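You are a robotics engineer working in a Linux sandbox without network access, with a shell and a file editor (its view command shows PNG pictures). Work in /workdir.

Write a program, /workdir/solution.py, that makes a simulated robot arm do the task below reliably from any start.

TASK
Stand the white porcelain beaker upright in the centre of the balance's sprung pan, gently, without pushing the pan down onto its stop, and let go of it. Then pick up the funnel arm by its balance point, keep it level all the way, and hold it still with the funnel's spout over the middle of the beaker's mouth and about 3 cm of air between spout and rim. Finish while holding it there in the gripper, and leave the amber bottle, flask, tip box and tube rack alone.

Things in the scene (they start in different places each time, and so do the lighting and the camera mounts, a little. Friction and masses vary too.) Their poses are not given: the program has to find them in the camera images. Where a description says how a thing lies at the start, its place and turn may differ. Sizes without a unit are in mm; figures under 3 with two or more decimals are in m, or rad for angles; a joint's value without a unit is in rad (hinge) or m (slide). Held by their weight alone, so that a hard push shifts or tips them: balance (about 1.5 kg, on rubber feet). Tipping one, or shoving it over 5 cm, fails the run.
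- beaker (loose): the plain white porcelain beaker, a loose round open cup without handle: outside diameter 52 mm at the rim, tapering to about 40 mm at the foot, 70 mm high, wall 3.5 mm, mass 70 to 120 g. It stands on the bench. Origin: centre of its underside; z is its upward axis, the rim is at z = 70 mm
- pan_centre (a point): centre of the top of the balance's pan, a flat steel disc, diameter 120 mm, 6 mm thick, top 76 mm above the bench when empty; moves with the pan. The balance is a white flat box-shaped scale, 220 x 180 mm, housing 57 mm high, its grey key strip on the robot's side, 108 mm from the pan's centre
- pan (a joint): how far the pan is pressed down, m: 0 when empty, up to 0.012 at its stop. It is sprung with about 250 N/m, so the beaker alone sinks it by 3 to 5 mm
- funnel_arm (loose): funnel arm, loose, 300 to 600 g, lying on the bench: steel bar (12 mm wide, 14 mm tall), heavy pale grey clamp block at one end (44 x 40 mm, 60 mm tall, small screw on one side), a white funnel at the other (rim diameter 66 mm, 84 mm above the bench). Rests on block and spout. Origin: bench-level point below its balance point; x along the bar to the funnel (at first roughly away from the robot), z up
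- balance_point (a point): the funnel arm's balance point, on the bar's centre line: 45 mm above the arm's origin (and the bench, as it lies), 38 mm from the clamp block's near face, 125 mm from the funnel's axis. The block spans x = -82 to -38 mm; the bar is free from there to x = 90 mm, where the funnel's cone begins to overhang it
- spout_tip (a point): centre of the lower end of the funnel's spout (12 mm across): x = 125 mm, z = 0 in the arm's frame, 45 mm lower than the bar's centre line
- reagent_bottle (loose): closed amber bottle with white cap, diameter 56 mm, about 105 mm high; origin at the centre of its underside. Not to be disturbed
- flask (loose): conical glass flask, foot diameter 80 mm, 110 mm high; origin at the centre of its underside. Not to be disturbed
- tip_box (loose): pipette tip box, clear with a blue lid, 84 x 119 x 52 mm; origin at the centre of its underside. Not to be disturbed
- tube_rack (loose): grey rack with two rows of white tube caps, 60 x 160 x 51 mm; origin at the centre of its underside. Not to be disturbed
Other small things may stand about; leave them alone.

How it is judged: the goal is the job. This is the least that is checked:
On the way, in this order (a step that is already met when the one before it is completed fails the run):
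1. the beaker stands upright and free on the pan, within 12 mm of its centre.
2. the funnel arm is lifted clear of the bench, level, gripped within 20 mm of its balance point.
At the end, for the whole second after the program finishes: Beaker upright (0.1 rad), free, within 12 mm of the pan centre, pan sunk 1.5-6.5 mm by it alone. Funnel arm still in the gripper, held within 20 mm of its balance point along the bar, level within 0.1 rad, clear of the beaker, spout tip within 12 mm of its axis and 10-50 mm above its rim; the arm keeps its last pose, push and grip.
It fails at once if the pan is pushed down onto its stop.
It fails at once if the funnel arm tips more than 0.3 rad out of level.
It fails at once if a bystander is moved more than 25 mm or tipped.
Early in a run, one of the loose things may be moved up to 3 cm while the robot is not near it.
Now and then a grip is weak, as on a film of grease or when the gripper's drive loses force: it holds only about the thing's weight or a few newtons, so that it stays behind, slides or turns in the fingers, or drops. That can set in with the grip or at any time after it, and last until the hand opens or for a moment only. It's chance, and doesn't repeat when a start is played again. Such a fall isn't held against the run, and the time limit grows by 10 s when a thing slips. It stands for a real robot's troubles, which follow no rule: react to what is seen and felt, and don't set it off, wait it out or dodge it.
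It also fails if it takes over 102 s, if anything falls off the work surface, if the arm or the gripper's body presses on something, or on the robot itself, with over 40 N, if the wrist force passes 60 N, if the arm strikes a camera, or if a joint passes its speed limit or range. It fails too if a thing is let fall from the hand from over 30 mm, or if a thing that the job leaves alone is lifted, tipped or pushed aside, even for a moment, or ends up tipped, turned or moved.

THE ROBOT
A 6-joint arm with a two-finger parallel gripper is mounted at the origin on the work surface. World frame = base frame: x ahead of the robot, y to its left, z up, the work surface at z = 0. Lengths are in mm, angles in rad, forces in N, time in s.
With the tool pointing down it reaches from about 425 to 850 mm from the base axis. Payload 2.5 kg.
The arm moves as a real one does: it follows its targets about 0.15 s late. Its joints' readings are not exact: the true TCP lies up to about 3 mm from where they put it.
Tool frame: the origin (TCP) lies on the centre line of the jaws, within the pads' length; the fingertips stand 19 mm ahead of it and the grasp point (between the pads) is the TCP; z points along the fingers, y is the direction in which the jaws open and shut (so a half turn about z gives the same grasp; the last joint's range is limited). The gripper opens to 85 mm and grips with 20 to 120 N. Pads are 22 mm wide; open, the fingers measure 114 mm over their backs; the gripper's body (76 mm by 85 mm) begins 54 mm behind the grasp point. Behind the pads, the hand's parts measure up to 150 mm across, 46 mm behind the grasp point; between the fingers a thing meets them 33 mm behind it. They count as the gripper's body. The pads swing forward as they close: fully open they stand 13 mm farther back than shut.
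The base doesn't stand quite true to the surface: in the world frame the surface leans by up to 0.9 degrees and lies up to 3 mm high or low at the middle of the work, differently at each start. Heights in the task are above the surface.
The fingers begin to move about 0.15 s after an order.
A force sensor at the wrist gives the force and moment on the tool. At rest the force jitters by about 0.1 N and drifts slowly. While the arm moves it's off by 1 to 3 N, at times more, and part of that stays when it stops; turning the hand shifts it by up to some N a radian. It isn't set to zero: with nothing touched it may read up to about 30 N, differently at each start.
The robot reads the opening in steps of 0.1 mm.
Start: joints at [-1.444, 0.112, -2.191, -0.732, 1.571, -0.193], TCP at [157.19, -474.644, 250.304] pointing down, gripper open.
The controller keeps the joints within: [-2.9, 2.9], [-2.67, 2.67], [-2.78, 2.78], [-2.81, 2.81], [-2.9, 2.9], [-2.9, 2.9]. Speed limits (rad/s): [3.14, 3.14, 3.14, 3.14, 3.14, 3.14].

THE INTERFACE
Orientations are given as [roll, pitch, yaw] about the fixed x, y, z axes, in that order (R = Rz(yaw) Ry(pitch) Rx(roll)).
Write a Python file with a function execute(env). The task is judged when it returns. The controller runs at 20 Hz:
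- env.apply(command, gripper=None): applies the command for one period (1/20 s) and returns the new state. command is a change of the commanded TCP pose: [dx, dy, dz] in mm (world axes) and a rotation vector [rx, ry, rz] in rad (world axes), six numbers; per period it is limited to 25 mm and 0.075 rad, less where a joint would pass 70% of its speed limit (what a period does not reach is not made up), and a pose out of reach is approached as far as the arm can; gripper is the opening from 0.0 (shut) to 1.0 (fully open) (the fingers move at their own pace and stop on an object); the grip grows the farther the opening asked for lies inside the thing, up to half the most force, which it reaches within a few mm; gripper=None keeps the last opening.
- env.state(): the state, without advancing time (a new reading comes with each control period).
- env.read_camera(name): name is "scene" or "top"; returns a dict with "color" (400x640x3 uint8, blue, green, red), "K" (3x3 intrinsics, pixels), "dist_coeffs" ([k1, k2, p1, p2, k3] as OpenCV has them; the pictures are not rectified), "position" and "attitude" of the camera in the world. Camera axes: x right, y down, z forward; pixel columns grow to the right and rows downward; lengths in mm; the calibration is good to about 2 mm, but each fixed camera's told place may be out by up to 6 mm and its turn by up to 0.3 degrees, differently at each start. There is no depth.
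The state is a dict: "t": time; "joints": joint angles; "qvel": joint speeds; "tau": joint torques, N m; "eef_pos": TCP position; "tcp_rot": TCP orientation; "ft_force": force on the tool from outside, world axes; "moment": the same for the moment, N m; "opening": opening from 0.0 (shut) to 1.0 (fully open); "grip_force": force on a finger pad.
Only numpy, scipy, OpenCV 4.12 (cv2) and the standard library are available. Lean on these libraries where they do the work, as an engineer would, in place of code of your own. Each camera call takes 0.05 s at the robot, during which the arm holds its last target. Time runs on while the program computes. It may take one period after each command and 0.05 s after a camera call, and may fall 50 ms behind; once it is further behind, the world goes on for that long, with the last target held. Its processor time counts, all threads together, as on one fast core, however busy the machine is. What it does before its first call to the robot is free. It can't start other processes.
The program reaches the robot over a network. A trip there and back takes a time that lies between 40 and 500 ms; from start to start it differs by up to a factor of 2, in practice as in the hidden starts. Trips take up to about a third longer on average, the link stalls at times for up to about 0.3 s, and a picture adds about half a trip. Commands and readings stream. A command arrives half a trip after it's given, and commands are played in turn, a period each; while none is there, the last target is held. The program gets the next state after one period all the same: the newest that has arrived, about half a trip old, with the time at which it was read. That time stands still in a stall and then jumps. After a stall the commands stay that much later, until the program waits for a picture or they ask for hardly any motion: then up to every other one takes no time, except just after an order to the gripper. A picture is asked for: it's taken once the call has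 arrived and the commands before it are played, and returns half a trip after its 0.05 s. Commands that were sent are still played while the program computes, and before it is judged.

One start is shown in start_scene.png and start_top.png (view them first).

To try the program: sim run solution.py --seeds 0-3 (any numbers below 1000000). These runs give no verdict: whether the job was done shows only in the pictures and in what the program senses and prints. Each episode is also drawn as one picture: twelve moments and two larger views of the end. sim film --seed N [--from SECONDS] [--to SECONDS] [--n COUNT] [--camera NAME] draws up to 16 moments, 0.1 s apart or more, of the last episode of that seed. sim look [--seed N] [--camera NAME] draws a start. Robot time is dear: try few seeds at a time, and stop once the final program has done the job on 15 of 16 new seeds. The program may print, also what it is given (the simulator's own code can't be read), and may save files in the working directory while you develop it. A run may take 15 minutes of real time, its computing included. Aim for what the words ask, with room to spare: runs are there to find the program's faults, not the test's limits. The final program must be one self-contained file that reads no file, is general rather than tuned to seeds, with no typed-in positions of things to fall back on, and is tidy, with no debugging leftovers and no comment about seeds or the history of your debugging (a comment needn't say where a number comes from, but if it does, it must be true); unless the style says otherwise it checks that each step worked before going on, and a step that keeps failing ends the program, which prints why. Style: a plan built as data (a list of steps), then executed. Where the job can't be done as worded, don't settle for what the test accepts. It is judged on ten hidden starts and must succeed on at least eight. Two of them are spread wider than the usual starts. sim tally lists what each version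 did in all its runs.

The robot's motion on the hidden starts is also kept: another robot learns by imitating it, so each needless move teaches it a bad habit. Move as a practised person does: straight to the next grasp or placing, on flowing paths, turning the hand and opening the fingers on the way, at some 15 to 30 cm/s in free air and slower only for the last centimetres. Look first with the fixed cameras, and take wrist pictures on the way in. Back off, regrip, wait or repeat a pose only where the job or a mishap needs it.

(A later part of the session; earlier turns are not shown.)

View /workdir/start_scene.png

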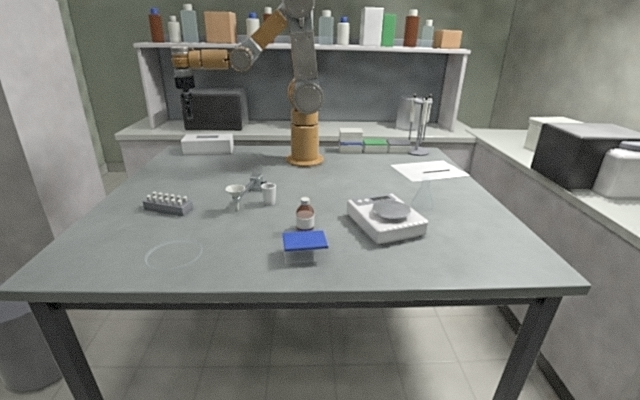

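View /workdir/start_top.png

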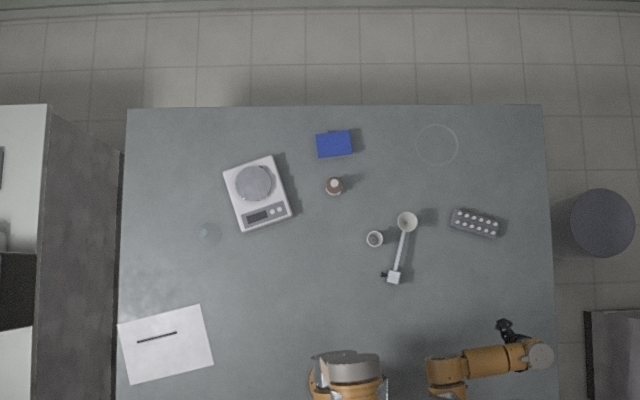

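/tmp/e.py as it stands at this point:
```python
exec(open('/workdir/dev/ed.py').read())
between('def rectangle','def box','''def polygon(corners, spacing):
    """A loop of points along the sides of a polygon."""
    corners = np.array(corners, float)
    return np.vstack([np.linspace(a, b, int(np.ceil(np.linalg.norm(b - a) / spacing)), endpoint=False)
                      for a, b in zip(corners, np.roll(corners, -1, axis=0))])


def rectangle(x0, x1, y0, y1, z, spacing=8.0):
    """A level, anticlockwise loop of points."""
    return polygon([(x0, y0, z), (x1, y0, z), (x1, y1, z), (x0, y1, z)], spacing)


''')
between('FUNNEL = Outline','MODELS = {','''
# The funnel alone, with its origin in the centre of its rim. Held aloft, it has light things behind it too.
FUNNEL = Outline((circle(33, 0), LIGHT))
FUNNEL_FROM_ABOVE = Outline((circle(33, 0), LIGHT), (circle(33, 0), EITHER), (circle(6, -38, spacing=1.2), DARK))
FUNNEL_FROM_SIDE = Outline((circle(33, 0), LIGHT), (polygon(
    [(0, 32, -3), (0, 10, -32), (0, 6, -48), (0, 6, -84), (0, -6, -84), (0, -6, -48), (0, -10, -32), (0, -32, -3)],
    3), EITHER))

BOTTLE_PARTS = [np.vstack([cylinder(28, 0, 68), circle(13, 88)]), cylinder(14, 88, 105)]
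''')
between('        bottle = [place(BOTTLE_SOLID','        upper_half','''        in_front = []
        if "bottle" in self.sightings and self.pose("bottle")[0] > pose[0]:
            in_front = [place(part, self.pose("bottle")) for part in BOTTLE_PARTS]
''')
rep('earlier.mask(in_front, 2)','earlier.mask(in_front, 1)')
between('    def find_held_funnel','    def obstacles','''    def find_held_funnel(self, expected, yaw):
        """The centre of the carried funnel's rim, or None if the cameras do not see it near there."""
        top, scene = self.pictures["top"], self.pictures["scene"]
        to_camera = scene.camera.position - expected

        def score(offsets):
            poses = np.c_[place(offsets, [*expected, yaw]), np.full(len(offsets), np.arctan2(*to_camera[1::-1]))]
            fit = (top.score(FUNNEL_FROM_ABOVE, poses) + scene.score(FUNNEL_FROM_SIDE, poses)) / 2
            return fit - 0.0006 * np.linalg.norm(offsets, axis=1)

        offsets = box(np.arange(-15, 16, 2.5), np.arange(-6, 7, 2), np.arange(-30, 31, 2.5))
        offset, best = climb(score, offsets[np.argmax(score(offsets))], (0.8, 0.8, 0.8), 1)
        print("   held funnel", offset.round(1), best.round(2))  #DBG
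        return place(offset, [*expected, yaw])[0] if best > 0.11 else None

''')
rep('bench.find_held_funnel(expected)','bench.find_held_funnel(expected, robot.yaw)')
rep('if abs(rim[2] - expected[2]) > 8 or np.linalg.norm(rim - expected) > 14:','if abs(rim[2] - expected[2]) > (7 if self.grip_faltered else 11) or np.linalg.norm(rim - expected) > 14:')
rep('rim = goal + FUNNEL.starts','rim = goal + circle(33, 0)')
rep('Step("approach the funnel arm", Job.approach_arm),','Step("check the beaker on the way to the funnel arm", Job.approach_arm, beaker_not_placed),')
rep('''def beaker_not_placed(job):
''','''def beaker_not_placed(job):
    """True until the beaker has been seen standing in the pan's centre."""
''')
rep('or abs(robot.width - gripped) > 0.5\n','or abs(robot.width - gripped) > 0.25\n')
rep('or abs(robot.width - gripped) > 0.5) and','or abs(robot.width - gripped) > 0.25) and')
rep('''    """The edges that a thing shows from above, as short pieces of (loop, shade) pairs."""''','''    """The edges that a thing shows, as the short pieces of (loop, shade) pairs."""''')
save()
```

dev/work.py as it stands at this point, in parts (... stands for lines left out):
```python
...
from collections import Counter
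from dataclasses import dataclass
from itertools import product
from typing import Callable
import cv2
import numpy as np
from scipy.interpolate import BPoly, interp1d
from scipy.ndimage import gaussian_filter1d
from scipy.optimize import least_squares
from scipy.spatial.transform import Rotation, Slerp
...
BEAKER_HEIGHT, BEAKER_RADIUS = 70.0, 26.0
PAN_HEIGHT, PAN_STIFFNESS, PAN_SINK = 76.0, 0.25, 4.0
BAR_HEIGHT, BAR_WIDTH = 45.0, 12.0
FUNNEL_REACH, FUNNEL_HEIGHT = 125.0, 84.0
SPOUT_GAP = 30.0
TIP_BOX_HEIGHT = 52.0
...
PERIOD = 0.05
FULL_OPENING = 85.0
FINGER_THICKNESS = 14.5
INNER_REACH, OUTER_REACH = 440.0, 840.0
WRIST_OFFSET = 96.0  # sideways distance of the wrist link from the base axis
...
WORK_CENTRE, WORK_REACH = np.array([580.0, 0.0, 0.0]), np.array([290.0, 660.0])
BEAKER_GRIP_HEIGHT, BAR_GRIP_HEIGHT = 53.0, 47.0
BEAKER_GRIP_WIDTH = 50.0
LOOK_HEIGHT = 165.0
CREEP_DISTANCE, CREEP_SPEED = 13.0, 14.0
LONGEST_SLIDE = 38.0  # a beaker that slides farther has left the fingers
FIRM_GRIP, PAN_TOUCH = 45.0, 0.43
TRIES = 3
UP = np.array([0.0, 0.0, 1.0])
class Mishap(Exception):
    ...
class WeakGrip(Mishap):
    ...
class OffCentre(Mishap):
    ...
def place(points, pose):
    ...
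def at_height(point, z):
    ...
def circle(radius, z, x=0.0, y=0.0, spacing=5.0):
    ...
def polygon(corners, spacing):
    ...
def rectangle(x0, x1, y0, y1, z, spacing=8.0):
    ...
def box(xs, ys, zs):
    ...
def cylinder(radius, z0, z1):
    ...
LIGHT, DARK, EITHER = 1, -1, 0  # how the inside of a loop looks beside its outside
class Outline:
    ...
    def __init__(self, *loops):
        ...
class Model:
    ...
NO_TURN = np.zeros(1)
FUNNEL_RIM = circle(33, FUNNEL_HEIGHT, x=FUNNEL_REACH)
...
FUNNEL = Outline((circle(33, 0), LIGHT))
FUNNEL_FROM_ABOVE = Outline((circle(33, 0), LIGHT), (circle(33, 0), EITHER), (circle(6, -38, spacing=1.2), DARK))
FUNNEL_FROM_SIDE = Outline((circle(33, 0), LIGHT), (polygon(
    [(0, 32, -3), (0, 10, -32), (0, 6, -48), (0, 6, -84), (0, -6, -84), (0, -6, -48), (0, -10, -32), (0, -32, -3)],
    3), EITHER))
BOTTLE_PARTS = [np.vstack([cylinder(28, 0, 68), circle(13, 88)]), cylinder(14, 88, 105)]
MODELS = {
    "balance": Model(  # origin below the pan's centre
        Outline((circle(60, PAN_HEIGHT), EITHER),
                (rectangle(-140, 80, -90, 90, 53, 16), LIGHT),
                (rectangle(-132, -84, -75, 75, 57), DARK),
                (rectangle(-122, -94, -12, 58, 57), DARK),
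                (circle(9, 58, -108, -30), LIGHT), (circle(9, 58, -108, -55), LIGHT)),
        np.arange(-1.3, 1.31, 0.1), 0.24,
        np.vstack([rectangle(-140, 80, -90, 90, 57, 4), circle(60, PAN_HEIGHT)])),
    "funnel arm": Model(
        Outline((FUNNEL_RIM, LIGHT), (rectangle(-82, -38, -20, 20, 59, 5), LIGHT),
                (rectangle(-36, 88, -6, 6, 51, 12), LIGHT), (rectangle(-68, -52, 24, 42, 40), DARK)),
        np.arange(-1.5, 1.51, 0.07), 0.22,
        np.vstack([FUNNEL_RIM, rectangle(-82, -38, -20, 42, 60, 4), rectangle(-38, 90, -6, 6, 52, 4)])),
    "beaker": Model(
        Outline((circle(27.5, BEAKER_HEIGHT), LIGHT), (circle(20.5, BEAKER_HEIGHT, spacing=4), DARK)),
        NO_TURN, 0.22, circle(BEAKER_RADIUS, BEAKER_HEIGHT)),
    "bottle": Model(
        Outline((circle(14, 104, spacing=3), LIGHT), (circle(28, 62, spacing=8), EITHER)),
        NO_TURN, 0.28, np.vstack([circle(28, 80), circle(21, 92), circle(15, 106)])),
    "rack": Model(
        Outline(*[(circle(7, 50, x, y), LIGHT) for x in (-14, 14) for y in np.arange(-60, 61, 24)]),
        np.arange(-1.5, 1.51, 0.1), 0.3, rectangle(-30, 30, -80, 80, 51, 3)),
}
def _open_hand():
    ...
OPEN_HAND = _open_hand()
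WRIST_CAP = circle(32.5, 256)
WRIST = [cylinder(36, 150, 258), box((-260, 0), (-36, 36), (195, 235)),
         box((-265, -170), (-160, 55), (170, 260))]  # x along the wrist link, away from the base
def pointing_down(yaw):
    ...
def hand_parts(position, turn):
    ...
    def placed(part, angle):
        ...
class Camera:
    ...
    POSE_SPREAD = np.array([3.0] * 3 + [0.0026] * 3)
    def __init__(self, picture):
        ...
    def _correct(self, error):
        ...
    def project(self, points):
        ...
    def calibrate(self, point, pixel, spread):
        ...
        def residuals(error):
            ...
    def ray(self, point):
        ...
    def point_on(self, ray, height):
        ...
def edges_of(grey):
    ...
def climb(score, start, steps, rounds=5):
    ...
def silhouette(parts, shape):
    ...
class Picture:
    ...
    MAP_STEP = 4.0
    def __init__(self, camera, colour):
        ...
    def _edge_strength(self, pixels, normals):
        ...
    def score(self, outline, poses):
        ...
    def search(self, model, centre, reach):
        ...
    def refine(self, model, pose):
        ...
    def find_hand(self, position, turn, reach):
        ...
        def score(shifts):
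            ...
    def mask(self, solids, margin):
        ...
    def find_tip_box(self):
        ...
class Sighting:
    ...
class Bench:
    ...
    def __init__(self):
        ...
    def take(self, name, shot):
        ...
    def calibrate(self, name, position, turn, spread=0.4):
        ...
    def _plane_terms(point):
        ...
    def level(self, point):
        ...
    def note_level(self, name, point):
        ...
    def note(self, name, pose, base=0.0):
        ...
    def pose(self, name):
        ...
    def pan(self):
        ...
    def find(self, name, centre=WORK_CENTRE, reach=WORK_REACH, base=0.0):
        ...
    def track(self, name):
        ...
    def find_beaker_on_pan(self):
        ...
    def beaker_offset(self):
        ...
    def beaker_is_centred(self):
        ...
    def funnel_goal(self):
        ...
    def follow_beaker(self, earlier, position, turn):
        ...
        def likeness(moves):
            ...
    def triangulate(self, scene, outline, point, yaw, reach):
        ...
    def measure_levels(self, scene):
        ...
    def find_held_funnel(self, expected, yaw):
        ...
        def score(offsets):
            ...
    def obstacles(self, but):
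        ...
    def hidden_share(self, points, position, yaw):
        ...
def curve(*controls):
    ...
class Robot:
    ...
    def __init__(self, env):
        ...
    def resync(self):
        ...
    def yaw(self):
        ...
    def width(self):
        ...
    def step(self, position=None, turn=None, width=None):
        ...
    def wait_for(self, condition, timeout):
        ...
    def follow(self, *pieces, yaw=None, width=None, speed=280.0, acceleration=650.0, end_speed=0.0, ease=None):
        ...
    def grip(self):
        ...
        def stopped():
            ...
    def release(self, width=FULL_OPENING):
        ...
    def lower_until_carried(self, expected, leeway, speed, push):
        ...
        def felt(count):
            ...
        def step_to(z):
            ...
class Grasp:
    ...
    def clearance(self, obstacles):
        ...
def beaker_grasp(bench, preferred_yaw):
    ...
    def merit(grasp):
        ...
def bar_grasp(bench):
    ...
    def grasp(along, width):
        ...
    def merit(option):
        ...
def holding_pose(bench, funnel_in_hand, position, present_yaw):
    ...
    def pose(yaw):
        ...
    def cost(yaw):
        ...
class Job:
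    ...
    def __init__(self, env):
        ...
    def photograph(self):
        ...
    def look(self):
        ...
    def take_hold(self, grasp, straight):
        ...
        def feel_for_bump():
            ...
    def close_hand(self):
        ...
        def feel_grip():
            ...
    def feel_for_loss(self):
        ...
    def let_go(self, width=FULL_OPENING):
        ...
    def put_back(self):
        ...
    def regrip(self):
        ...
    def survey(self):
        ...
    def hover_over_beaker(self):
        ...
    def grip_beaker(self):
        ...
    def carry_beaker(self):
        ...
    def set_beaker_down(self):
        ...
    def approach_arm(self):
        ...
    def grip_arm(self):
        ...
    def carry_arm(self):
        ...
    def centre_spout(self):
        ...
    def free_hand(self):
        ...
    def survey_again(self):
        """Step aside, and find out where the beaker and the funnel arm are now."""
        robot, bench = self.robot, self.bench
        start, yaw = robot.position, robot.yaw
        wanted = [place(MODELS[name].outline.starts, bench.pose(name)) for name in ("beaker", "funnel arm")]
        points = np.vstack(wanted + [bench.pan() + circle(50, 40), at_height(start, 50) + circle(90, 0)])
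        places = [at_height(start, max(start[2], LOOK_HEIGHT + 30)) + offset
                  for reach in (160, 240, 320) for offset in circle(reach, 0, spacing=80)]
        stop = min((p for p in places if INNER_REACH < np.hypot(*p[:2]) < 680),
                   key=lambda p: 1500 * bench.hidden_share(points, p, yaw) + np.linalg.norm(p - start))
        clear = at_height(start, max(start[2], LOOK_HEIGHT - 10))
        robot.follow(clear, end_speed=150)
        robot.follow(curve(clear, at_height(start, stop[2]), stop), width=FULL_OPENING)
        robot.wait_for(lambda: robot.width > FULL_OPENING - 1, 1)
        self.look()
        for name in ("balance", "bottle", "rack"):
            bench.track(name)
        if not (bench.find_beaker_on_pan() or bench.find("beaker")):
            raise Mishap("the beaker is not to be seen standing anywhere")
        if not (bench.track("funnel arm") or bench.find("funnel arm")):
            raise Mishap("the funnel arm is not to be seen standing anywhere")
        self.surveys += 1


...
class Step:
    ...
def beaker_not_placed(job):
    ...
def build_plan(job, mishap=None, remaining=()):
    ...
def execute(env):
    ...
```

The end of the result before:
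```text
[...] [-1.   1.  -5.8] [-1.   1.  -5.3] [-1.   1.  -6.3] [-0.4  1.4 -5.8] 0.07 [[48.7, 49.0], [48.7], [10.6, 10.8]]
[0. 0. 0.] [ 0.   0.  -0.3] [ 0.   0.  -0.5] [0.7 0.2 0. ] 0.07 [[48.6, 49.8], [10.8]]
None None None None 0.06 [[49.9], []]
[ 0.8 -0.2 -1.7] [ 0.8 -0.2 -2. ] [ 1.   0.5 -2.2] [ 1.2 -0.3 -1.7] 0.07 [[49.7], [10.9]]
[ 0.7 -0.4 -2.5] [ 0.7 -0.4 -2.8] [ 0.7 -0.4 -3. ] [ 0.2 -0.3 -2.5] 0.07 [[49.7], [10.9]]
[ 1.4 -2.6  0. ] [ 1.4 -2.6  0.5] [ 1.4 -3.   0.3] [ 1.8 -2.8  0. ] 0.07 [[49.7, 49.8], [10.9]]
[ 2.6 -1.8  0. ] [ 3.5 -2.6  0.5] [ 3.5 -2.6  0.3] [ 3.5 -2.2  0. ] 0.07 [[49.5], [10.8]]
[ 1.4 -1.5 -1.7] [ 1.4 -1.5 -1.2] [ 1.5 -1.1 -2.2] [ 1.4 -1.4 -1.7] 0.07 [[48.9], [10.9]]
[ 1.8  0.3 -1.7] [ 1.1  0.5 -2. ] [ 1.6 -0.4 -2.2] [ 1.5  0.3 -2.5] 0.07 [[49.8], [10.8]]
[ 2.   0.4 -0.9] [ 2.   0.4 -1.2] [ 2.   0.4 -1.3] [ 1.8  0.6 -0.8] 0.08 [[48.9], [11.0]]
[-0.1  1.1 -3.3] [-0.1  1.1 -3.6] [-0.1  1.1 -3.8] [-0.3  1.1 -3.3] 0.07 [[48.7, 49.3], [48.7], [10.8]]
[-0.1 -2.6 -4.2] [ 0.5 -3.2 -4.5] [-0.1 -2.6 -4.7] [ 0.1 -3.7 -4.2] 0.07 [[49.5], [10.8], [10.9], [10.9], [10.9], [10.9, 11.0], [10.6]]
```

```bash
cd /workdir; cat > /tmp/e.py <<'E'
exec(open('/workdir/dev/ed.py').read())
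rep('max(start[2], LOOK_HEIGHT - 10))','max(start[2], LOOK_HEIGHT))')
save()
E
python3 /tmp/e.py; grep -v '#DBG' dev/work.py > solution.py; python3 -m py_compile solution.py; awk 'length>120' solution.py; wc -l solution.py; sed -n '1,/^class Job/p' solution.py
```

```text
1022 solution.py
"""Stand the beaker on the balance's pan, then hold the funnel arm's spout over it.

Things are found by matching their known outlines to the edges in the pictures. The cameras'
told poses are corrected by finding the robot's own hand in the same way. The job is a list of
steps (see build_plan); each step checks its result, and after a mishap the hand is freed, the
bench is surveyed again and a new plan is built. Units: mm, rad, N, s.
"""
from collections import Counter
from dataclasses import dataclass
from itertools import product
from typing import Callable

import cv2
import numpy as np
from scipy.interpolate import BPoly, interp1d
from scipy.ndimage import gaussian_filter1d
from scipy.optimize import least_squares
from scipy.spatial.transform import Rotation, Slerp

cv2.setNumThreads(1)

# The things.
BEAKER_HEIGHT, BEAKER_RADIUS = 70.0, 26.0
PAN_HEIGHT, PAN_STIFFNESS, PAN_SINK = 76.0, 0.25, 4.0
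BAR_HEIGHT, BAR_WIDTH = 45.0, 12.0
FUNNEL_REACH, FUNNEL_HEIGHT = 125.0, 84.0
SPOUT_GAP = 30.0
TIP_BOX_HEIGHT = 52.0

# The robot.
PERIOD = 0.05
FULL_OPENING = 85.0
FINGER_THICKNESS = 14.5
INNER_REACH, OUTER_REACH = 440.0, 840.0
WRIST_OFFSET = 96.0  # sideways distance of the wrist link from the base axis

# The way of working.
WORK_CENTRE, WORK_REACH = np.array([580.0, 0.0, 0.0]), np.array([290.0, 660.0])
BEAKER_GRIP_HEIGHT, BAR_GRIP_HEIGHT = 53.0, 47.0
BEAKER_GRIP_WIDTH = 50.0
LOOK_HEIGHT = 165.0
CREEP_DISTANCE, CREEP_SPEED = 13.0, 14.0
LONGEST_SLIDE = 38.0  # a beaker that slides farther has left the fingers
FIRM_GRIP, PAN_TOUCH = 45.0, 0.43
TRIES = 3

UP = np.array([0.0, 0.0, 1.0])


class Mishap(Exception):
    """A step did not have the result it should have."""


class WeakGrip(Mishap):
    """The grip gave way while the thing was still just over its place."""


class OffCentre(Mishap):
    """The beaker was seen standing on the pan, but not in its centre."""


# ---------------------------------------------------------------- shapes

def place(points, pose):
    """Points of a thing's frame in the world, for one pose (x, y, z, yaw) or an array of poses."""
    pose = np.asarray(pose, float)[..., None, :]
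    x, y, z = np.asarray(points, float).reshape(-1, 3).T
    cos, sin = np.cos(pose[..., 3]), np.sin(pose[..., 3])
    return np.stack([pose[..., 0] + cos * x - sin * y, pose[..., 1] + sin * x + cos * y,
                     pose[..., 2] + z], axis=-1)


def at_height(point, z):
    return np.array([point[0], point[1], z])


def circle(radius, z, x=0.0, y=0.0, spacing=5.0):
    """A level, anticlockwise loop of points."""
    angle = np.linspace(0, 2 * np.pi, max(8, int(2 * np.pi * radius / spacing)), endpoint=False)
    return np.c_[x + radius * np.cos(angle), y + radius * np.sin(angle), np.full(angle.size, z)]


def polygon(corners, spacing):
    """A loop of points along the sides of a polygon."""
    corners = np.array(corners, float)
    return np.vstack([np.linspace(a, b, int(np.ceil(np.linalg.norm(b - a) / spacing)), endpoint=False)
                      for a, b in zip(corners, np.roll(corners, -1, axis=0))])


def rectangle(x0, x1, y0, y1, z, spacing=8.0):
    """A level, anticlockwise loop of points."""
    return polygon([(x0, y0, z), (x1, y0, z), (x1, y1, z), (x0, y1, z)], spacing)


def box(xs, ys, zs):
    return np.array(list(product(xs, ys, zs)), float)


def cylinder(radius, z0, z1):
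    return np.vstack([circle(radius, z0), circle(radius, z1)])


LIGHT, DARK, EITHER = 1, -1, 0  # how the inside of a loop looks beside its outside


class Outline:
    """The edges that a thing shows, as the short pieces of (loop, shade) pairs."""

    def __init__(self, *loops):
        self.starts = np.vstack([loop for loop, _ in loops])
        self.ends = np.vstack([np.roll(loop, -1, axis=0) for loop, _ in loops])
        self.shades = np.concatenate([np.full(len(loop), shade) for loop, shade in loops])
        self.height = np.median(self.starts[:, 2])


@dataclass(frozen=True)
class Model:
    outline: Outline
    yaws: np.ndarray  # the turns to try in a search
    least_score: float
    hull: np.ndarray  # points on its upper edges, which the hand must clear


NO_TURN = np.zeros(1)
FUNNEL_RIM = circle(33, FUNNEL_HEIGHT, x=FUNNEL_REACH)

# The funnel alone, with its origin in the centre of its rim. Held aloft, it has light things behind it too.
FUNNEL = Outline((circle(33, 0), LIGHT))
FUNNEL_FROM_ABOVE = Outline((circle(33, 0), LIGHT), (circle(33, 0), EITHER), (circle(6, -38, spacing=1.2), DARK))
FUNNEL_FROM_SIDE = Outline((circle(33, 0), LIGHT), (polygon(
    [(0, 32, -3), (0, 10, -32), (0, 6, -48), (0, 6, -84), (0, -6, -84), (0, -6, -48), (0, -10, -32), (0, -32, -3)],
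    3), EITHER))

BOTTLE_PARTS = [np.vstack([cylinder(28, 0, 68), circle(13, 88)]), cylinder(14, 88, 105)]
MODELS = {
    "balance": Model(  # origin below the pan's centre
        Outline((circle(60, PAN_HEIGHT), EITHER),
                (rectangle(-140, 80, -90, 90, 53, 16), LIGHT),
                (rectangle(-132, -84, -75, 75, 57), DARK),
                (rectangle(-122, -94, -12, 58, 57), DARK),
                (circle(9, 58, -108, -30), LIGHT), (circle(9, 58, -108, -55), LIGHT)),
        np.arange(-1.3, 1.31, 0.1), 0.24,
        np.vstack([rectangle(-140, 80, -90, 90, 57, 4), circle(60, PAN_HEIGHT)])),
    "funnel arm": Model(
        Outline((FUNNEL_RIM, LIGHT), (rectangle(-82, -38, -20, 20, 59, 5), LIGHT),
                (rectangle(-36, 88, -6, 6, 51, 12), LIGHT), (rectangle(-68, -52, 24, 42, 40), DARK)),
        np.arange(-1.5, 1.51, 0.07), 0.22,
        np.vstack([FUNNEL_RIM, rectangle(-82, -38, -20, 42, 60, 4), rectangle(-38, 90, -6, 6, 52, 4)])),
    "beaker": Model(
        Outline((circle(27.5, BEAKER_HEIGHT), LIGHT), (circle(20.5, BEAKER_HEIGHT, spacing=4), DARK)),
        NO_TURN, 0.22, circle(BEAKER_RADIUS, BEAKER_HEIGHT)),
    "bottle": Model(
        Outline((circle(14, 104, spacing=3), LIGHT), (circle(28, 62, spacing=8), EITHER)),
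        NO_TURN, 0.28, np.vstack([circle(28, 80), circle(21, 92), circle(15, 106)])),
    "rack": Model(
        Outline(*[(circle(7, 50, x, y), LIGHT) for x in (-14, 14) for y in np.arange(-60, 61, 24)]),
        np.arange(-1.5, 1.51, 0.1), 0.3, rectangle(-30, 30, -80, 80, 51, 3)),
}


def _open_hand():
    """Convex parts of the black, fully open gripper: x across the pads, y along the jaws, z up."""
    profiles = [  # half width in x, corners in (y, z)
        (14, [(0, 95), (39, 95), (39, 76), (24, 56), (0, 56)]),
        (9, [(35, 93), (66, 93), (66, 83), (35, 83)]),
        (11, [(57, 92), (66, 94), (74, 38), (64, 38)]),
        (15, [(12, 70), (22, 80), (54, 44), (44, 34)]),
        (9, [(44, 44), (73, 46), (74, 34), (56, 30), (44, 30)]),
        (9, [(47, 32), (56, 32), (55, -6), (47, -6)]),
    ]
    return [cylinder(37, 94, 148)] + [
        np.array([(x, side * y, z) for x in (-half, half) for y, z in corners], float)
        for half, corners in profiles for side in (-1, 1)]


OPEN_HAND = _open_hand()
WRIST_CAP = circle(32.5, 256)
WRIST = [cylinder(36, 150, 258), box((-260, 0), (-36, 36), (195, 235)),
         box((-265, -170), (-160, 55), (170, 260))]  # x along the wrist link, away from the base


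def pointing_down(yaw):
    return Rotation.from_euler("xyz", [np.pi, 0, yaw])


def hand_parts(position, turn):
    """World points of the open gripper's parts, of the wrist's parts above it, and of the wrist's cap."""
    yaw = turn.as_euler("xyz")[2]
    lean = (turn * pointing_down(yaw).inv()).as_matrix()
    link = np.arctan2(position[1], position[0]) - np.arcsin(WRIST_OFFSET / np.hypot(*position[:2]))

    def placed(part, angle):
        return position + place(part, [0, 0, 0, angle]) @ lean.T

    return [placed(part, yaw) for part in OPEN_HAND], [placed(part, link) for part in WRIST], placed(WRIST_CAP, 0)


# ---------------------------------------------------------------- seeing

class Camera:
    """A fixed camera, whose told pose is corrected from sightings of the hand."""

    POSE_SPREAD = np.array([3.0] * 3 + [0.0026] * 3)

    def __init__(self, picture):
        self.matrix, self.distortion = np.array(picture["K"]), np.array(picture["dist_coeffs"])
        self.told_position = np.array(picture["position"])
        self.told_turn = Rotation.from_euler("xyz", picture["attitude"])
        self.points, self.pixels, self.spreads = [], [], []
        self._correct(np.zeros(6))

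    def _correct(self, error):
        shift = error * self.POSE_SPREAD
        self.position = self.told_position + shift[:3]
        self.axes = (Rotation.from_rotvec(shift[3:]) * self.told_turn).as_matrix()

    def project(self, points):
        local = (points - self.position) @ self.axes
        x, y = local[..., 0] / local[..., 2], local[..., 1] / local[..., 2]
        k1, k2, p1, p2, k3 = self.distortion
        r2 = x * x + y * y
        radial = 1 + r2 * (k1 + r2 * (k2 + r2 * k3)) + 2 * (p1 * y + p2 * x)
        return np.stack([self.matrix[0, 0] * (x * radial + p2 * r2) + self.matrix[0, 2],
                         self.matrix[1, 1] * (y * radial + p1 * r2) + self.matrix[1, 2]], axis=-1)

    def calibrate(self, point, pixel, spread):
        """Take in that a known world point was seen at a pixel, give or take spread."""
        self.points.append(point)
        self.pixels.append(pixel)
        self.spreads.append([spread])

        def residuals(error):
            self._correct(error)
            misses = self.project(np.array(self.points)) - self.pixels
            return np.r_[error, (misses / self.spreads).ravel()]

        self._correct(least_squares(residuals, np.zeros(6), method="lm").x)

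    def ray(self, point):
        """The line of sight to a point, in the camera's own axes."""
        return (point - self.position) @ self.axes

    def point_on(self, ray, height):
        direction = self.axes @ ray
        return self.position + direction * (height - self.position[2]) / direction[2]


def edges_of(grey):
    """Brightness gradients, with the strong ones toned down so that no single edge dominates."""
    smooth = cv2.GaussianBlur(grey, (0, 0), 0.6)
    gradient = np.dstack([cv2.Scharr(smooth, -1, 1, 0), cv2.Scharr(smooth, -1, 0, 1)]) / 32
    return gradient / np.sqrt(np.linalg.norm(gradient, axis=2, keepdims=True) + 0.03)


def climb(score, start, steps, rounds=5):
    """Maximise a vectorised score on ever finer grids; a step of 0 holds that coordinate."""
    grid = np.array(list(product(*[step * np.arange(-2, 3) if step else [0] for step in steps])))
    best = np.array(start, float)
    for level in range(rounds):
        trials = best + grid / 2 ** level
        scores = score(trials)
        best = trials[np.argmax(scores)]
    return best, scores.max()


def silhouette(parts, shape):
    mask = np.zeros(shape, np.uint8)
    for pixels in parts:
        cv2.fillConvexPoly(mask, cv2.convexHull(np.round(pixels).astype(np.int32)), 1)
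    return mask


class Picture:
    """One picture, and the means to find outlines in it."""

    MAP_STEP = 4.0

    def __init__(self, camera, colour):
        self.camera, self.colour = camera, colour
        grey = cv2.cvtColor(colour, cv2.COLOR_BGR2GRAY).astype(np.float32)
        self.grey = grey / np.median(grey[150:300, 160:480])
        self.edges = edges_of(self.grey)

    def _edge_strength(self, pixels, normals):
        found = cv2.remap(self.edges, pixels.astype(np.float32), None, cv2.INTER_CUBIC)
        return found[..., 0] * normals[..., 0] + found[..., 1] * normals[..., 1]

    def score(self, outline, poses):
        """How well the picture bears out an outline at each of the poses."""
        starts = self.camera.project(place(outline.starts, poses))
        ends = self.camera.project(place(outline.ends, poses))
        inward = (ends - starts)[..., ::-1] * [1, -1]
        inward /= np.linalg.norm(inward, axis=-1, keepdims=True)
        strength = self._edge_strength((starts + ends) / 2, inward)
        return np.where(outline.shades == EITHER, np.abs(strength), strength * outline.shades).mean(axis=-1)

    def search(self, model, centre, reach):
        """The best (pose, score) of a thing standing at centre's height within reach (x, y) of it."""
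        outline, step = model.outline, self.MAP_STEP
        half = int(np.linalg.norm(outline.starts[:, :2], axis=1).max() / step) + 2
        xs, ys = (c + step * np.arange(-(n := int(r / step) + half), n + 1) for c, r in zip(centre, reach))
        level = centre[2] + outline.height
        plane = np.stack(np.broadcast_arrays(xs[None, :], ys[:, None], level), axis=-1)
        edges = edges_of(cv2.remap(self.grey, self.camera.project(plane).astype(np.float32), None,
                                   cv2.INTER_LINEAR))
        fits = []
        for yaw in model.yaws:
            starts, ends = (place(p, [0, 0, 0, yaw])[:, :2] for p in (outline.starts, outline.ends))
            inward = (ends - starts)[:, ::-1] * [-1, 1]
            inward *= (outline.shades / np.linalg.norm(inward, axis=1))[:, None]
            columns, rows = np.round((starts + ends) / 2 / step + half).astype(int).T
            template = np.zeros((2 * half + 1, 2 * half + 1, 2), np.float32)
            np.add.at(template, (rows, columns), inward)
            fits.append(cv2.matchTemplate(edges, template, cv2.TM_CCORR))
        fit, turn = np.max(fits, axis=0), np.argmax(fits, axis=0)
        found = []
        for _ in range(3 if max(reach) > 100 else 1):
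            column, row = cv2.minMaxLoc(fit)[3]
            guess = [xs[column + half], ys[row + half], centre[2], model.yaws[turn[row, column]]]
            found.append(self.refine(model, guess))
            cv2.circle(fit, (column, row), 4, -np.inf, -1)
        return max(found, key=lambda item: item[1])

    def refine(self, model, pose):
        turn_step = 0.03 if len(model.yaws) > 1 else 0
        return climb(lambda poses: self.score(model.outline, poses), pose, (2, 2, 0, turn_step), 4)

    def find_hand(self, position, turn, reach):
        """How many pixels from its expected place the open gripper shows, and the score of that."""
        zoom = 4
        gripper, wrist, cap = hand_parts(position, turn)
        gripper, wrist = ([self.camera.project(part) for part in parts] for parts in (gripper, wrist))
        corner = np.vstack(gripper).min(axis=0) - 3
        shape = (zoom * (np.vstack(gripper).max(axis=0) + 3 - corner)).astype(int)[::-1]
        black, cover = (silhouette([zoom * (part - corner) for part in parts], shape)
                        for parts in (gripper, wrist))
        soft = cv2.GaussianBlur(black.astype(np.float32), (0, 0), 2)
        outward = -np.dstack(np.gradient(soft)[::-1])
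        border = black - cv2.erode(black, None)
        rows, columns = np.nonzero(border > cv2.dilate(cover, None, iterations=zoom))
        normals = outward[rows, columns][::3]
        normals /= np.linalg.norm(normals, axis=1, keepdims=True) + 1e-6
        pixels = (np.c_[columns, rows] / zoom + corner)[::3]

        cap = self.camera.project(cap)
< truncated lines 347-435 >
...UP

    def find(self, name, centre=WORK_CENTRE, reach=WORK_REACH, base=0.0):
        """Look for a thing in the top picture, and note it if it shows clearly."""
        model = MODELS[name]
        pose, score = self.pictures["top"].search(model, at_height(centre, self.level(centre) + base), reach)
        if score >= model.least_score:
            self.note(name, pose, base)
        return score >= model.least_score

    def track(self, name):
        """Look for a thing near its last place."""
        return name in self.sightings and self.find(name, self.pose(name), (44, 44), self.sightings[name].base)

    def find_beaker_on_pan(self):
        return self.find("beaker", self.pan(), (52, 52), PAN_HEIGHT - PAN_SINK)

    def beaker_offset(self):
        return np.linalg.norm((self.pose("beaker")[:3] - self.pan())[:2])

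    def beaker_is_centred(self):
        return self.sightings["beaker"].base > 0 and self.beaker_offset() < 8

    def funnel_goal(self):
        """Where the centre of the funnel's rim belongs."""
        return self.pose("beaker")[:3] + (BEAKER_HEIGHT + SPOUT_GAP + FUNNEL_HEIGHT) * UP

    def follow_beaker(self, earlier, position, turn):
        """Find the beaker under the hand by comparing the scene picture with an earlier one."""
        now, pose = self.pictures["scene"], self.pose("beaker")
        in_front = []
        if "bottle" in self.sightings and self.pose("bottle")[0] > pose[0]:
            in_front = [place(part, self.pose("bottle")) for part in BOTTLE_PARTS]
        upper_half = np.vstack([circle(BEAKER_RADIUS, BEAKER_HEIGHT), circle(22, 20)])
        rows, columns = np.nonzero(earlier.mask([place(upper_half, pose)], 1) > earlier.mask(in_front, 1))
        if len(rows) < 60:
            return False
        free = 1 - now.mask(hand_parts(position, turn)[0] + in_front, 1).astype(np.float32)
        field = np.dstack([now.edges, free])
        pattern, pixels, rim = earlier.edges[rows, columns], np.c_[columns, rows], pose[:3] + BEAKER_HEIGHT * UP

        def likeness(moves):
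            shifts = now.camera.project(rim + np.c_[moves, np.zeros(len(moves))]) - now.camera.project(rim)
            found = cv2.remap(field, (pixels + shifts[:, None]).astype(np.float32), None, cv2.INTER_LINEAR)
            edges, weight = found[..., :2], found[..., 2]
            energy = (weight * (edges ** 2).sum(axis=2)).sum(axis=1) * (pattern ** 2).sum()
            return (weight * (edges * pattern).sum(axis=2)).sum(axis=1) / np.sqrt(energy + 1e-6)

        moves = np.array(list(product(np.arange(-36.0, 37, 4), np.arange(-36.0, 37, 2))))
        move, score = climb(likeness, moves[np.argmax(likeness(moves))], (1.5, 1), 2)
        if score < 0.55:
            return False
        if np.linalg.norm(move) > 3 and likeness(np.zeros((1, 2)))[0] < 0.9 * score:
            self.note("beaker", pose + [*move, 0, 0], self.sightings["beaker"].base)
        return True

    def triangulate(self, scene, outline, point, yaw, reach):
        """Where on the top camera's ray through a point a scene picture shows an outline, and the score."""
        top = self.cameras["top"]
        rise, aside = np.array(list(product(np.arange(-reach, reach + 0.1, 0.5), np.arange(-5.0, 6)))).T
        points = top.point_on(top.ray(point), point[2] + rise[:, None])
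        scores = scene.score(outline, np.c_[points + np.outer(aside, [0, 1, 0]), 0 * rise + yaw])
        return points[np.argmax(scores)], scores.max()

    def measure_levels(self, scene):
        """Measure the bench's height under the balance and under the funnel with both cameras."""
        balance, arm = self.pose("balance"), self.pose("funnel arm")
        targets = [("balance", MODELS["balance"].outline, balance[:3], balance[3], 0),
                   ("funnel", FUNNEL, place([FUNNEL_REACH, 0, FUNNEL_HEIGHT], arm)[0], 0, FUNNEL_HEIGHT)]
        for name, outline, point, yaw, height in targets:
            found, score = self.triangulate(scene, outline, point, yaw, 14)
            if score > 0.18:
                self.note_level(name, found - height * UP)

    def find_held_funnel(self, expected, yaw):
        """The centre of the carried funnel's rim, or None if the cameras do not see it near there."""
        top, scene = self.pictures["top"], self.pictures["scene"]
        to_camera = scene.camera.position - expected

        def score(offsets):
            poses = np.c_[place(offsets, [*expected, yaw]), np.full(len(offsets), np.arctan2(*to_camera[1::-1]))]
            fit = (top.score(FUNNEL_FROM_ABOVE, poses) + scene.score(FUNNEL_FROM_SIDE, poses)) / 2
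            return fit - 0.0006 * np.linalg.norm(offsets, axis=1)

        offsets = box(np.arange(-15, 16, 2.5), np.arange(-6, 7, 2), np.arange(-30, 31, 2.5))
        offset, best = climb(score, offsets[np.argmax(score(offsets))], (0.8, 0.8, 0.8), 1)
        return place(offset, [*expected, yaw])[0] if best > 0.11 else None

    def obstacles(self, but):
        hulls = [place(MODELS[name].hull, self.pose(name)) for name in self.sightings if name != but]
        return np.vstack(hulls + [self.tip_box])

    def hidden_share(self, points, position, yaw):
        """The share of the points that the hand would hide from the top camera."""
        top = self.pictures["top"]
        gripper, wrist, _ = hand_parts(position, pointing_down(yaw))
        pixels = top.camera.project(points[None]).astype(np.float32)
        return cv2.remap(top.mask(gripper + wrist, 3), pixels, None, cv2.INTER_NEAREST).mean()


# ---------------------------------------------------------------- moving

def curve(*controls):
    """A Bezier curve, bowed outward where it would come too close to the robot's base."""
    t = np.linspace(0, 1, 120)
    points = BPoly(np.array(controls)[:, None], [0, 1])(t)
    radius = np.linalg.norm(points[:, :2], axis=1)
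    steps = np.linalg.norm(np.diff(points[:, :2], axis=0), axis=1)
    done = np.r_[0, np.cumsum(steps)] / max(steps.sum(), 1e-6)
    bow = 4 * done * (1 - done)
    lack = min(INNER_REACH, radius[0], radius[-1]) - radius
    points[:, :2] *= (1 + bow * max(0, np.max(lack / np.maximum(bow, 0.1))) / radius)[:, None]
    return points


class Robot:
    """The arm and gripper. position and turn are the commanded pose."""

    def __init__(self, env):
        self.env = env
        self.state = env.state()
        self.speed = 0.0  # at which the last move ended, for the next to flow on from
        self.watch = None  # called after every period; raises a Mishap if the load is lost
        self.resync()

    def resync(self):
        """Take the pose read at rest as the commanded one."""
        self.position = np.array(self.state["eef_pos"])
        self.turn = Rotation.from_euler("xyz", self.state["tcp_rot"])

    @property
    def yaw(self):
        return self.turn.as_euler("xyz")[2]

    @property
    def width(self):
        return self.state["opening"] * FULL_OPENING

    def step(self, position=None, turn=None, width=None):
        position = self.position if position is None else position
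        turn = self.turn if turn is None else turn
        command = np.r_[position - self.position, (turn * self.turn.inv()).as_rotvec()]
        self.position, self.turn, self.speed = position, turn, 0.0
        self.state = self.env.apply(command, None if width is None else width / FULL_OPENING)
        if self.watch:
            self.watch()

    def wait_for(self, condition, timeout):
        for _ in range(int(timeout / PERIOD)):
            if condition():
                return True
            self.step()
        return condition()

    def follow(self, *pieces, yaw=None, width=None, speed=280.0, acceleration=650.0, end_speed=0.0, ease=None):
        """Move smoothly through points and curves, turning the hand while it travels sideways.

        ease is the speed at which the last centimetre is entered.
        """
        points = np.vstack([self.position, *pieces])
        along = np.r_[0, np.cumsum(np.linalg.norm(np.diff(points, axis=0), axis=1))]
        if along[-1] < 0.2:
            return
        s = np.linspace(0, along[-1], max(int(along[-1]), 12))
        ds = s[1]
        path = interp1d(along + 1e-9 * np.arange(len(along)), points, axis=0)(s)
        sideways = np.r_[0, np.cumsum(np.linalg.norm(np.diff(path[:, :2], axis=0), axis=1) + 0.01 * ds)]
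        share = (1 - np.cos(np.pi * sideways / sideways[-1])) / 2
        goal = pointing_down(self.yaw if yaw is None else yaw)
        turns = Slerp([0, 1], Rotation.concatenate([self.turn, goal]))
        turn_rate = np.gradient(share, ds) * (goal * self.turn.inv()).magnitude()
        tangent = gaussian_filter1d(np.gradient(path, ds, axis=0), 4, axis=0)
        bend = np.linalg.norm(np.gradient(tangent, ds, axis=0), axis=1)

        limit = np.minimum(np.sqrt(1.5 * acceleration / (bend + 1e-9)), 1.1 / (turn_rate + 1e-9))
        limit = np.minimum(limit, speed)
        if ease:
            limit[s > s[-1] - 10] = np.minimum(limit[s > s[-1] - 10], ease)
        limit[0], limit[-1] = self.speed, end_speed
        gain = 2 * acceleration * s
        squared = np.minimum(np.minimum.accumulate(limit ** 2 - gain) + gain,
                             np.minimum.accumulate((limit ** 2 + gain)[::-1])[::-1] - gain)
        velocity = np.sqrt(np.maximum(squared, 0))
        times = np.r_[0, np.cumsum(2 * ds / (velocity[1:] + velocity[:-1]))]
        ticks = np.linspace(0, times[-1], int(np.ceil(times[-1] / PERIOD)) + 1)[1:]
        for position, turn in zip(interp1d(times, path, axis=0)(ticks), turns(np.interp(ticks, times, share))):
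            self.step(position, turn, width)
            width = None
        self.speed = velocity[-1]

    def grip(self):
        """Shut the fingers until they stop on something."""
        self.watch = None
        self.step(width=0)
        widths = []

        def stopped():
            widths.append(self.width)
            return self.state["grip_force"] > FIRM_GRIP and np.ptp(widths[-2:]) < 0.3 and len(widths) > 1

        self.wait_for(stopped, 1.2)

    def release(self, width=FULL_OPENING):
        """Open the fingers, and return as soon as they are clear of what they held."""
        self.watch = None
        held = self.width
        self.step(width=width)
        self.wait_for(lambda: self.width > min(held + 3, width - 1), 1.5)

    def lower_until_carried(self, expected, leeway, speed, push):
        """Creep down until the load is pushed up by so much, at most leeway below the expected height."""
        start, target = self.position[2], expected
        heights, forces = [], []

        def felt(count):
            free = [force for force, z in zip(forces, heights) if z > heights[-1] + 4]
            return np.mean(forces[-count:]) - np.median(free[-14:]) if len(free) > 3 else 0.0

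        def step_to(z):
            before = self.state["t"]
            self.step(at_height(self.position, z))
            if self.state["t"] > before and self.state["eef_pos"][2] < start + 1:
                heights.append(self.state["eef_pos"][2])
                forces.append(self.state["ft_force"][2])

        for _ in range(300):
            lead = self.state["eef_pos"][2] - self.position[2]
            step_to(max(target, self.position[2] - speed * PERIOD * (lead < 0.45 * speed)))
            if felt(3) > 1.5 * push:
                step_to(max(self.state["eef_pos"][2] - 1, self.position[2]))
            elif self.position[2] > target:
                continue
            for _ in range(7):
                step_to(self.position[2])
                if felt(3) > 1.5 * push and self.state["eef_pos"][2] < self.position[2] + 1.5:
                    break
            if felt(3) > push:
                return True
            if self.position[2] <= expected - leeway:
                break
            target = max(min(target, self.position[2] - 2), expected - leeway)
        return False


# ---------------------------------------------------------------- choosing grasps

@dataclass(frozen=True)
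class Grasp:
    thing: str
    thickness: float  # of the thing, between the fingers
    position: np.ndarray
    yaw: float
    width: float  # of the fingers, on the way down

    def clearance(self, obstacles):
        """The least distance from the lowered hand to the obstacles' upper edges."""
        x, y, z = place(obstacles - self.position, [0, 0, 0, -self.yaw]).T
        back = self.width / 2 + FINGER_THICKNESS
        blocks = [(11, back, -19), (20, back + 18, 20), (20, 75, 40), (38, 43, 52)]  # half x, half y, underside
        return min(np.linalg.norm(np.maximum([abs(x) - dx, abs(y) - dy, underside - z], 0), axis=0).min()
                   for dx, dy, underside in blocks)


def beaker_grasp(bench, preferred_yaw):
    """The grasp that keeps the fingers clear of the beaker's neighbours and in the top camera's view."""
    position = bench.pose("beaker")[:3] + BEAKER_GRIP_HEIGHT * UP
    obstacles = bench.obstacles(but="beaker")
    obstacles = obstacles[np.argsort(np.linalg.norm(obstacles - position, axis=1))[:250]]
    radial = np.arctan2(position[1], position[0])

    def merit(grasp):
        room = grasp.clearance(obstacles)
        return (min(room, 18) + 0.1 * min(room, 30) + 0.4 * grasp.width
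                - 2 * abs(grasp.yaw - radial) - 3 * abs(grasp.yaw - preferred_yaw))

    yaws = preferred_yaw + np.arange(-1.6, 1.61, 0.1)
    return max((Grasp("beaker", BEAKER_GRIP_WIDTH, position, yaw, width)
                for yaw in yaws for width in (FULL_OPENING, 76, 68)), key=merit)


def bar_grasp(bench):
    """The grasp nearest the balance point that keeps the fingers clear of the neighbours."""
    pose, obstacles = bench.pose("funnel arm"), bench.obstacles(but="funnel arm")

    def grasp(along, width):
        return Grasp("funnel arm", BAR_WIDTH, place([along, 0, BAR_GRIP_HEIGHT], pose)[0], pose[3], width)

    def merit(option):
        along, width = option
        room = min(grasp(along, width).clearance(obstacles), (width - BAR_WIDTH) / 2)
        return min(room, 5) + 0.1 * room - 0.12 * abs(along)

    return grasp(*max(product((0, -4, 4, -8, 8), range(18, 42, 2)), key=merit))


def holding_pose(bench, funnel_in_hand, position, present_yaw):
    """The nearest reachable (position, yaw) with the spout over the beaker and the funnel in view."""
    goal = bench.funnel_goal()
    rim = goal + circle(33, 0)

    def pose(yaw):
        return goal - place(funnel_in_hand, [0, 0, 0, yaw])[0], yaw

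    def cost(yaw):
        hand = pose(yaw)[0]
        radius = np.hypot(*hand[:2])
        unreachable = max(INNER_REACH + 15 - radius, radius - OUTER_REACH, 0)
        return (np.linalg.norm(hand - position) + 150 * abs(yaw - present_yaw) + 50 * unreachable
                + 1000 * bench.hidden_share(rim, hand, yaw))

    return pose(min(present_yaw + np.arange(-2.0, 2.01, 0.1), key=cost))


# ---------------------------------------------------------------- the steps

class Job:
```

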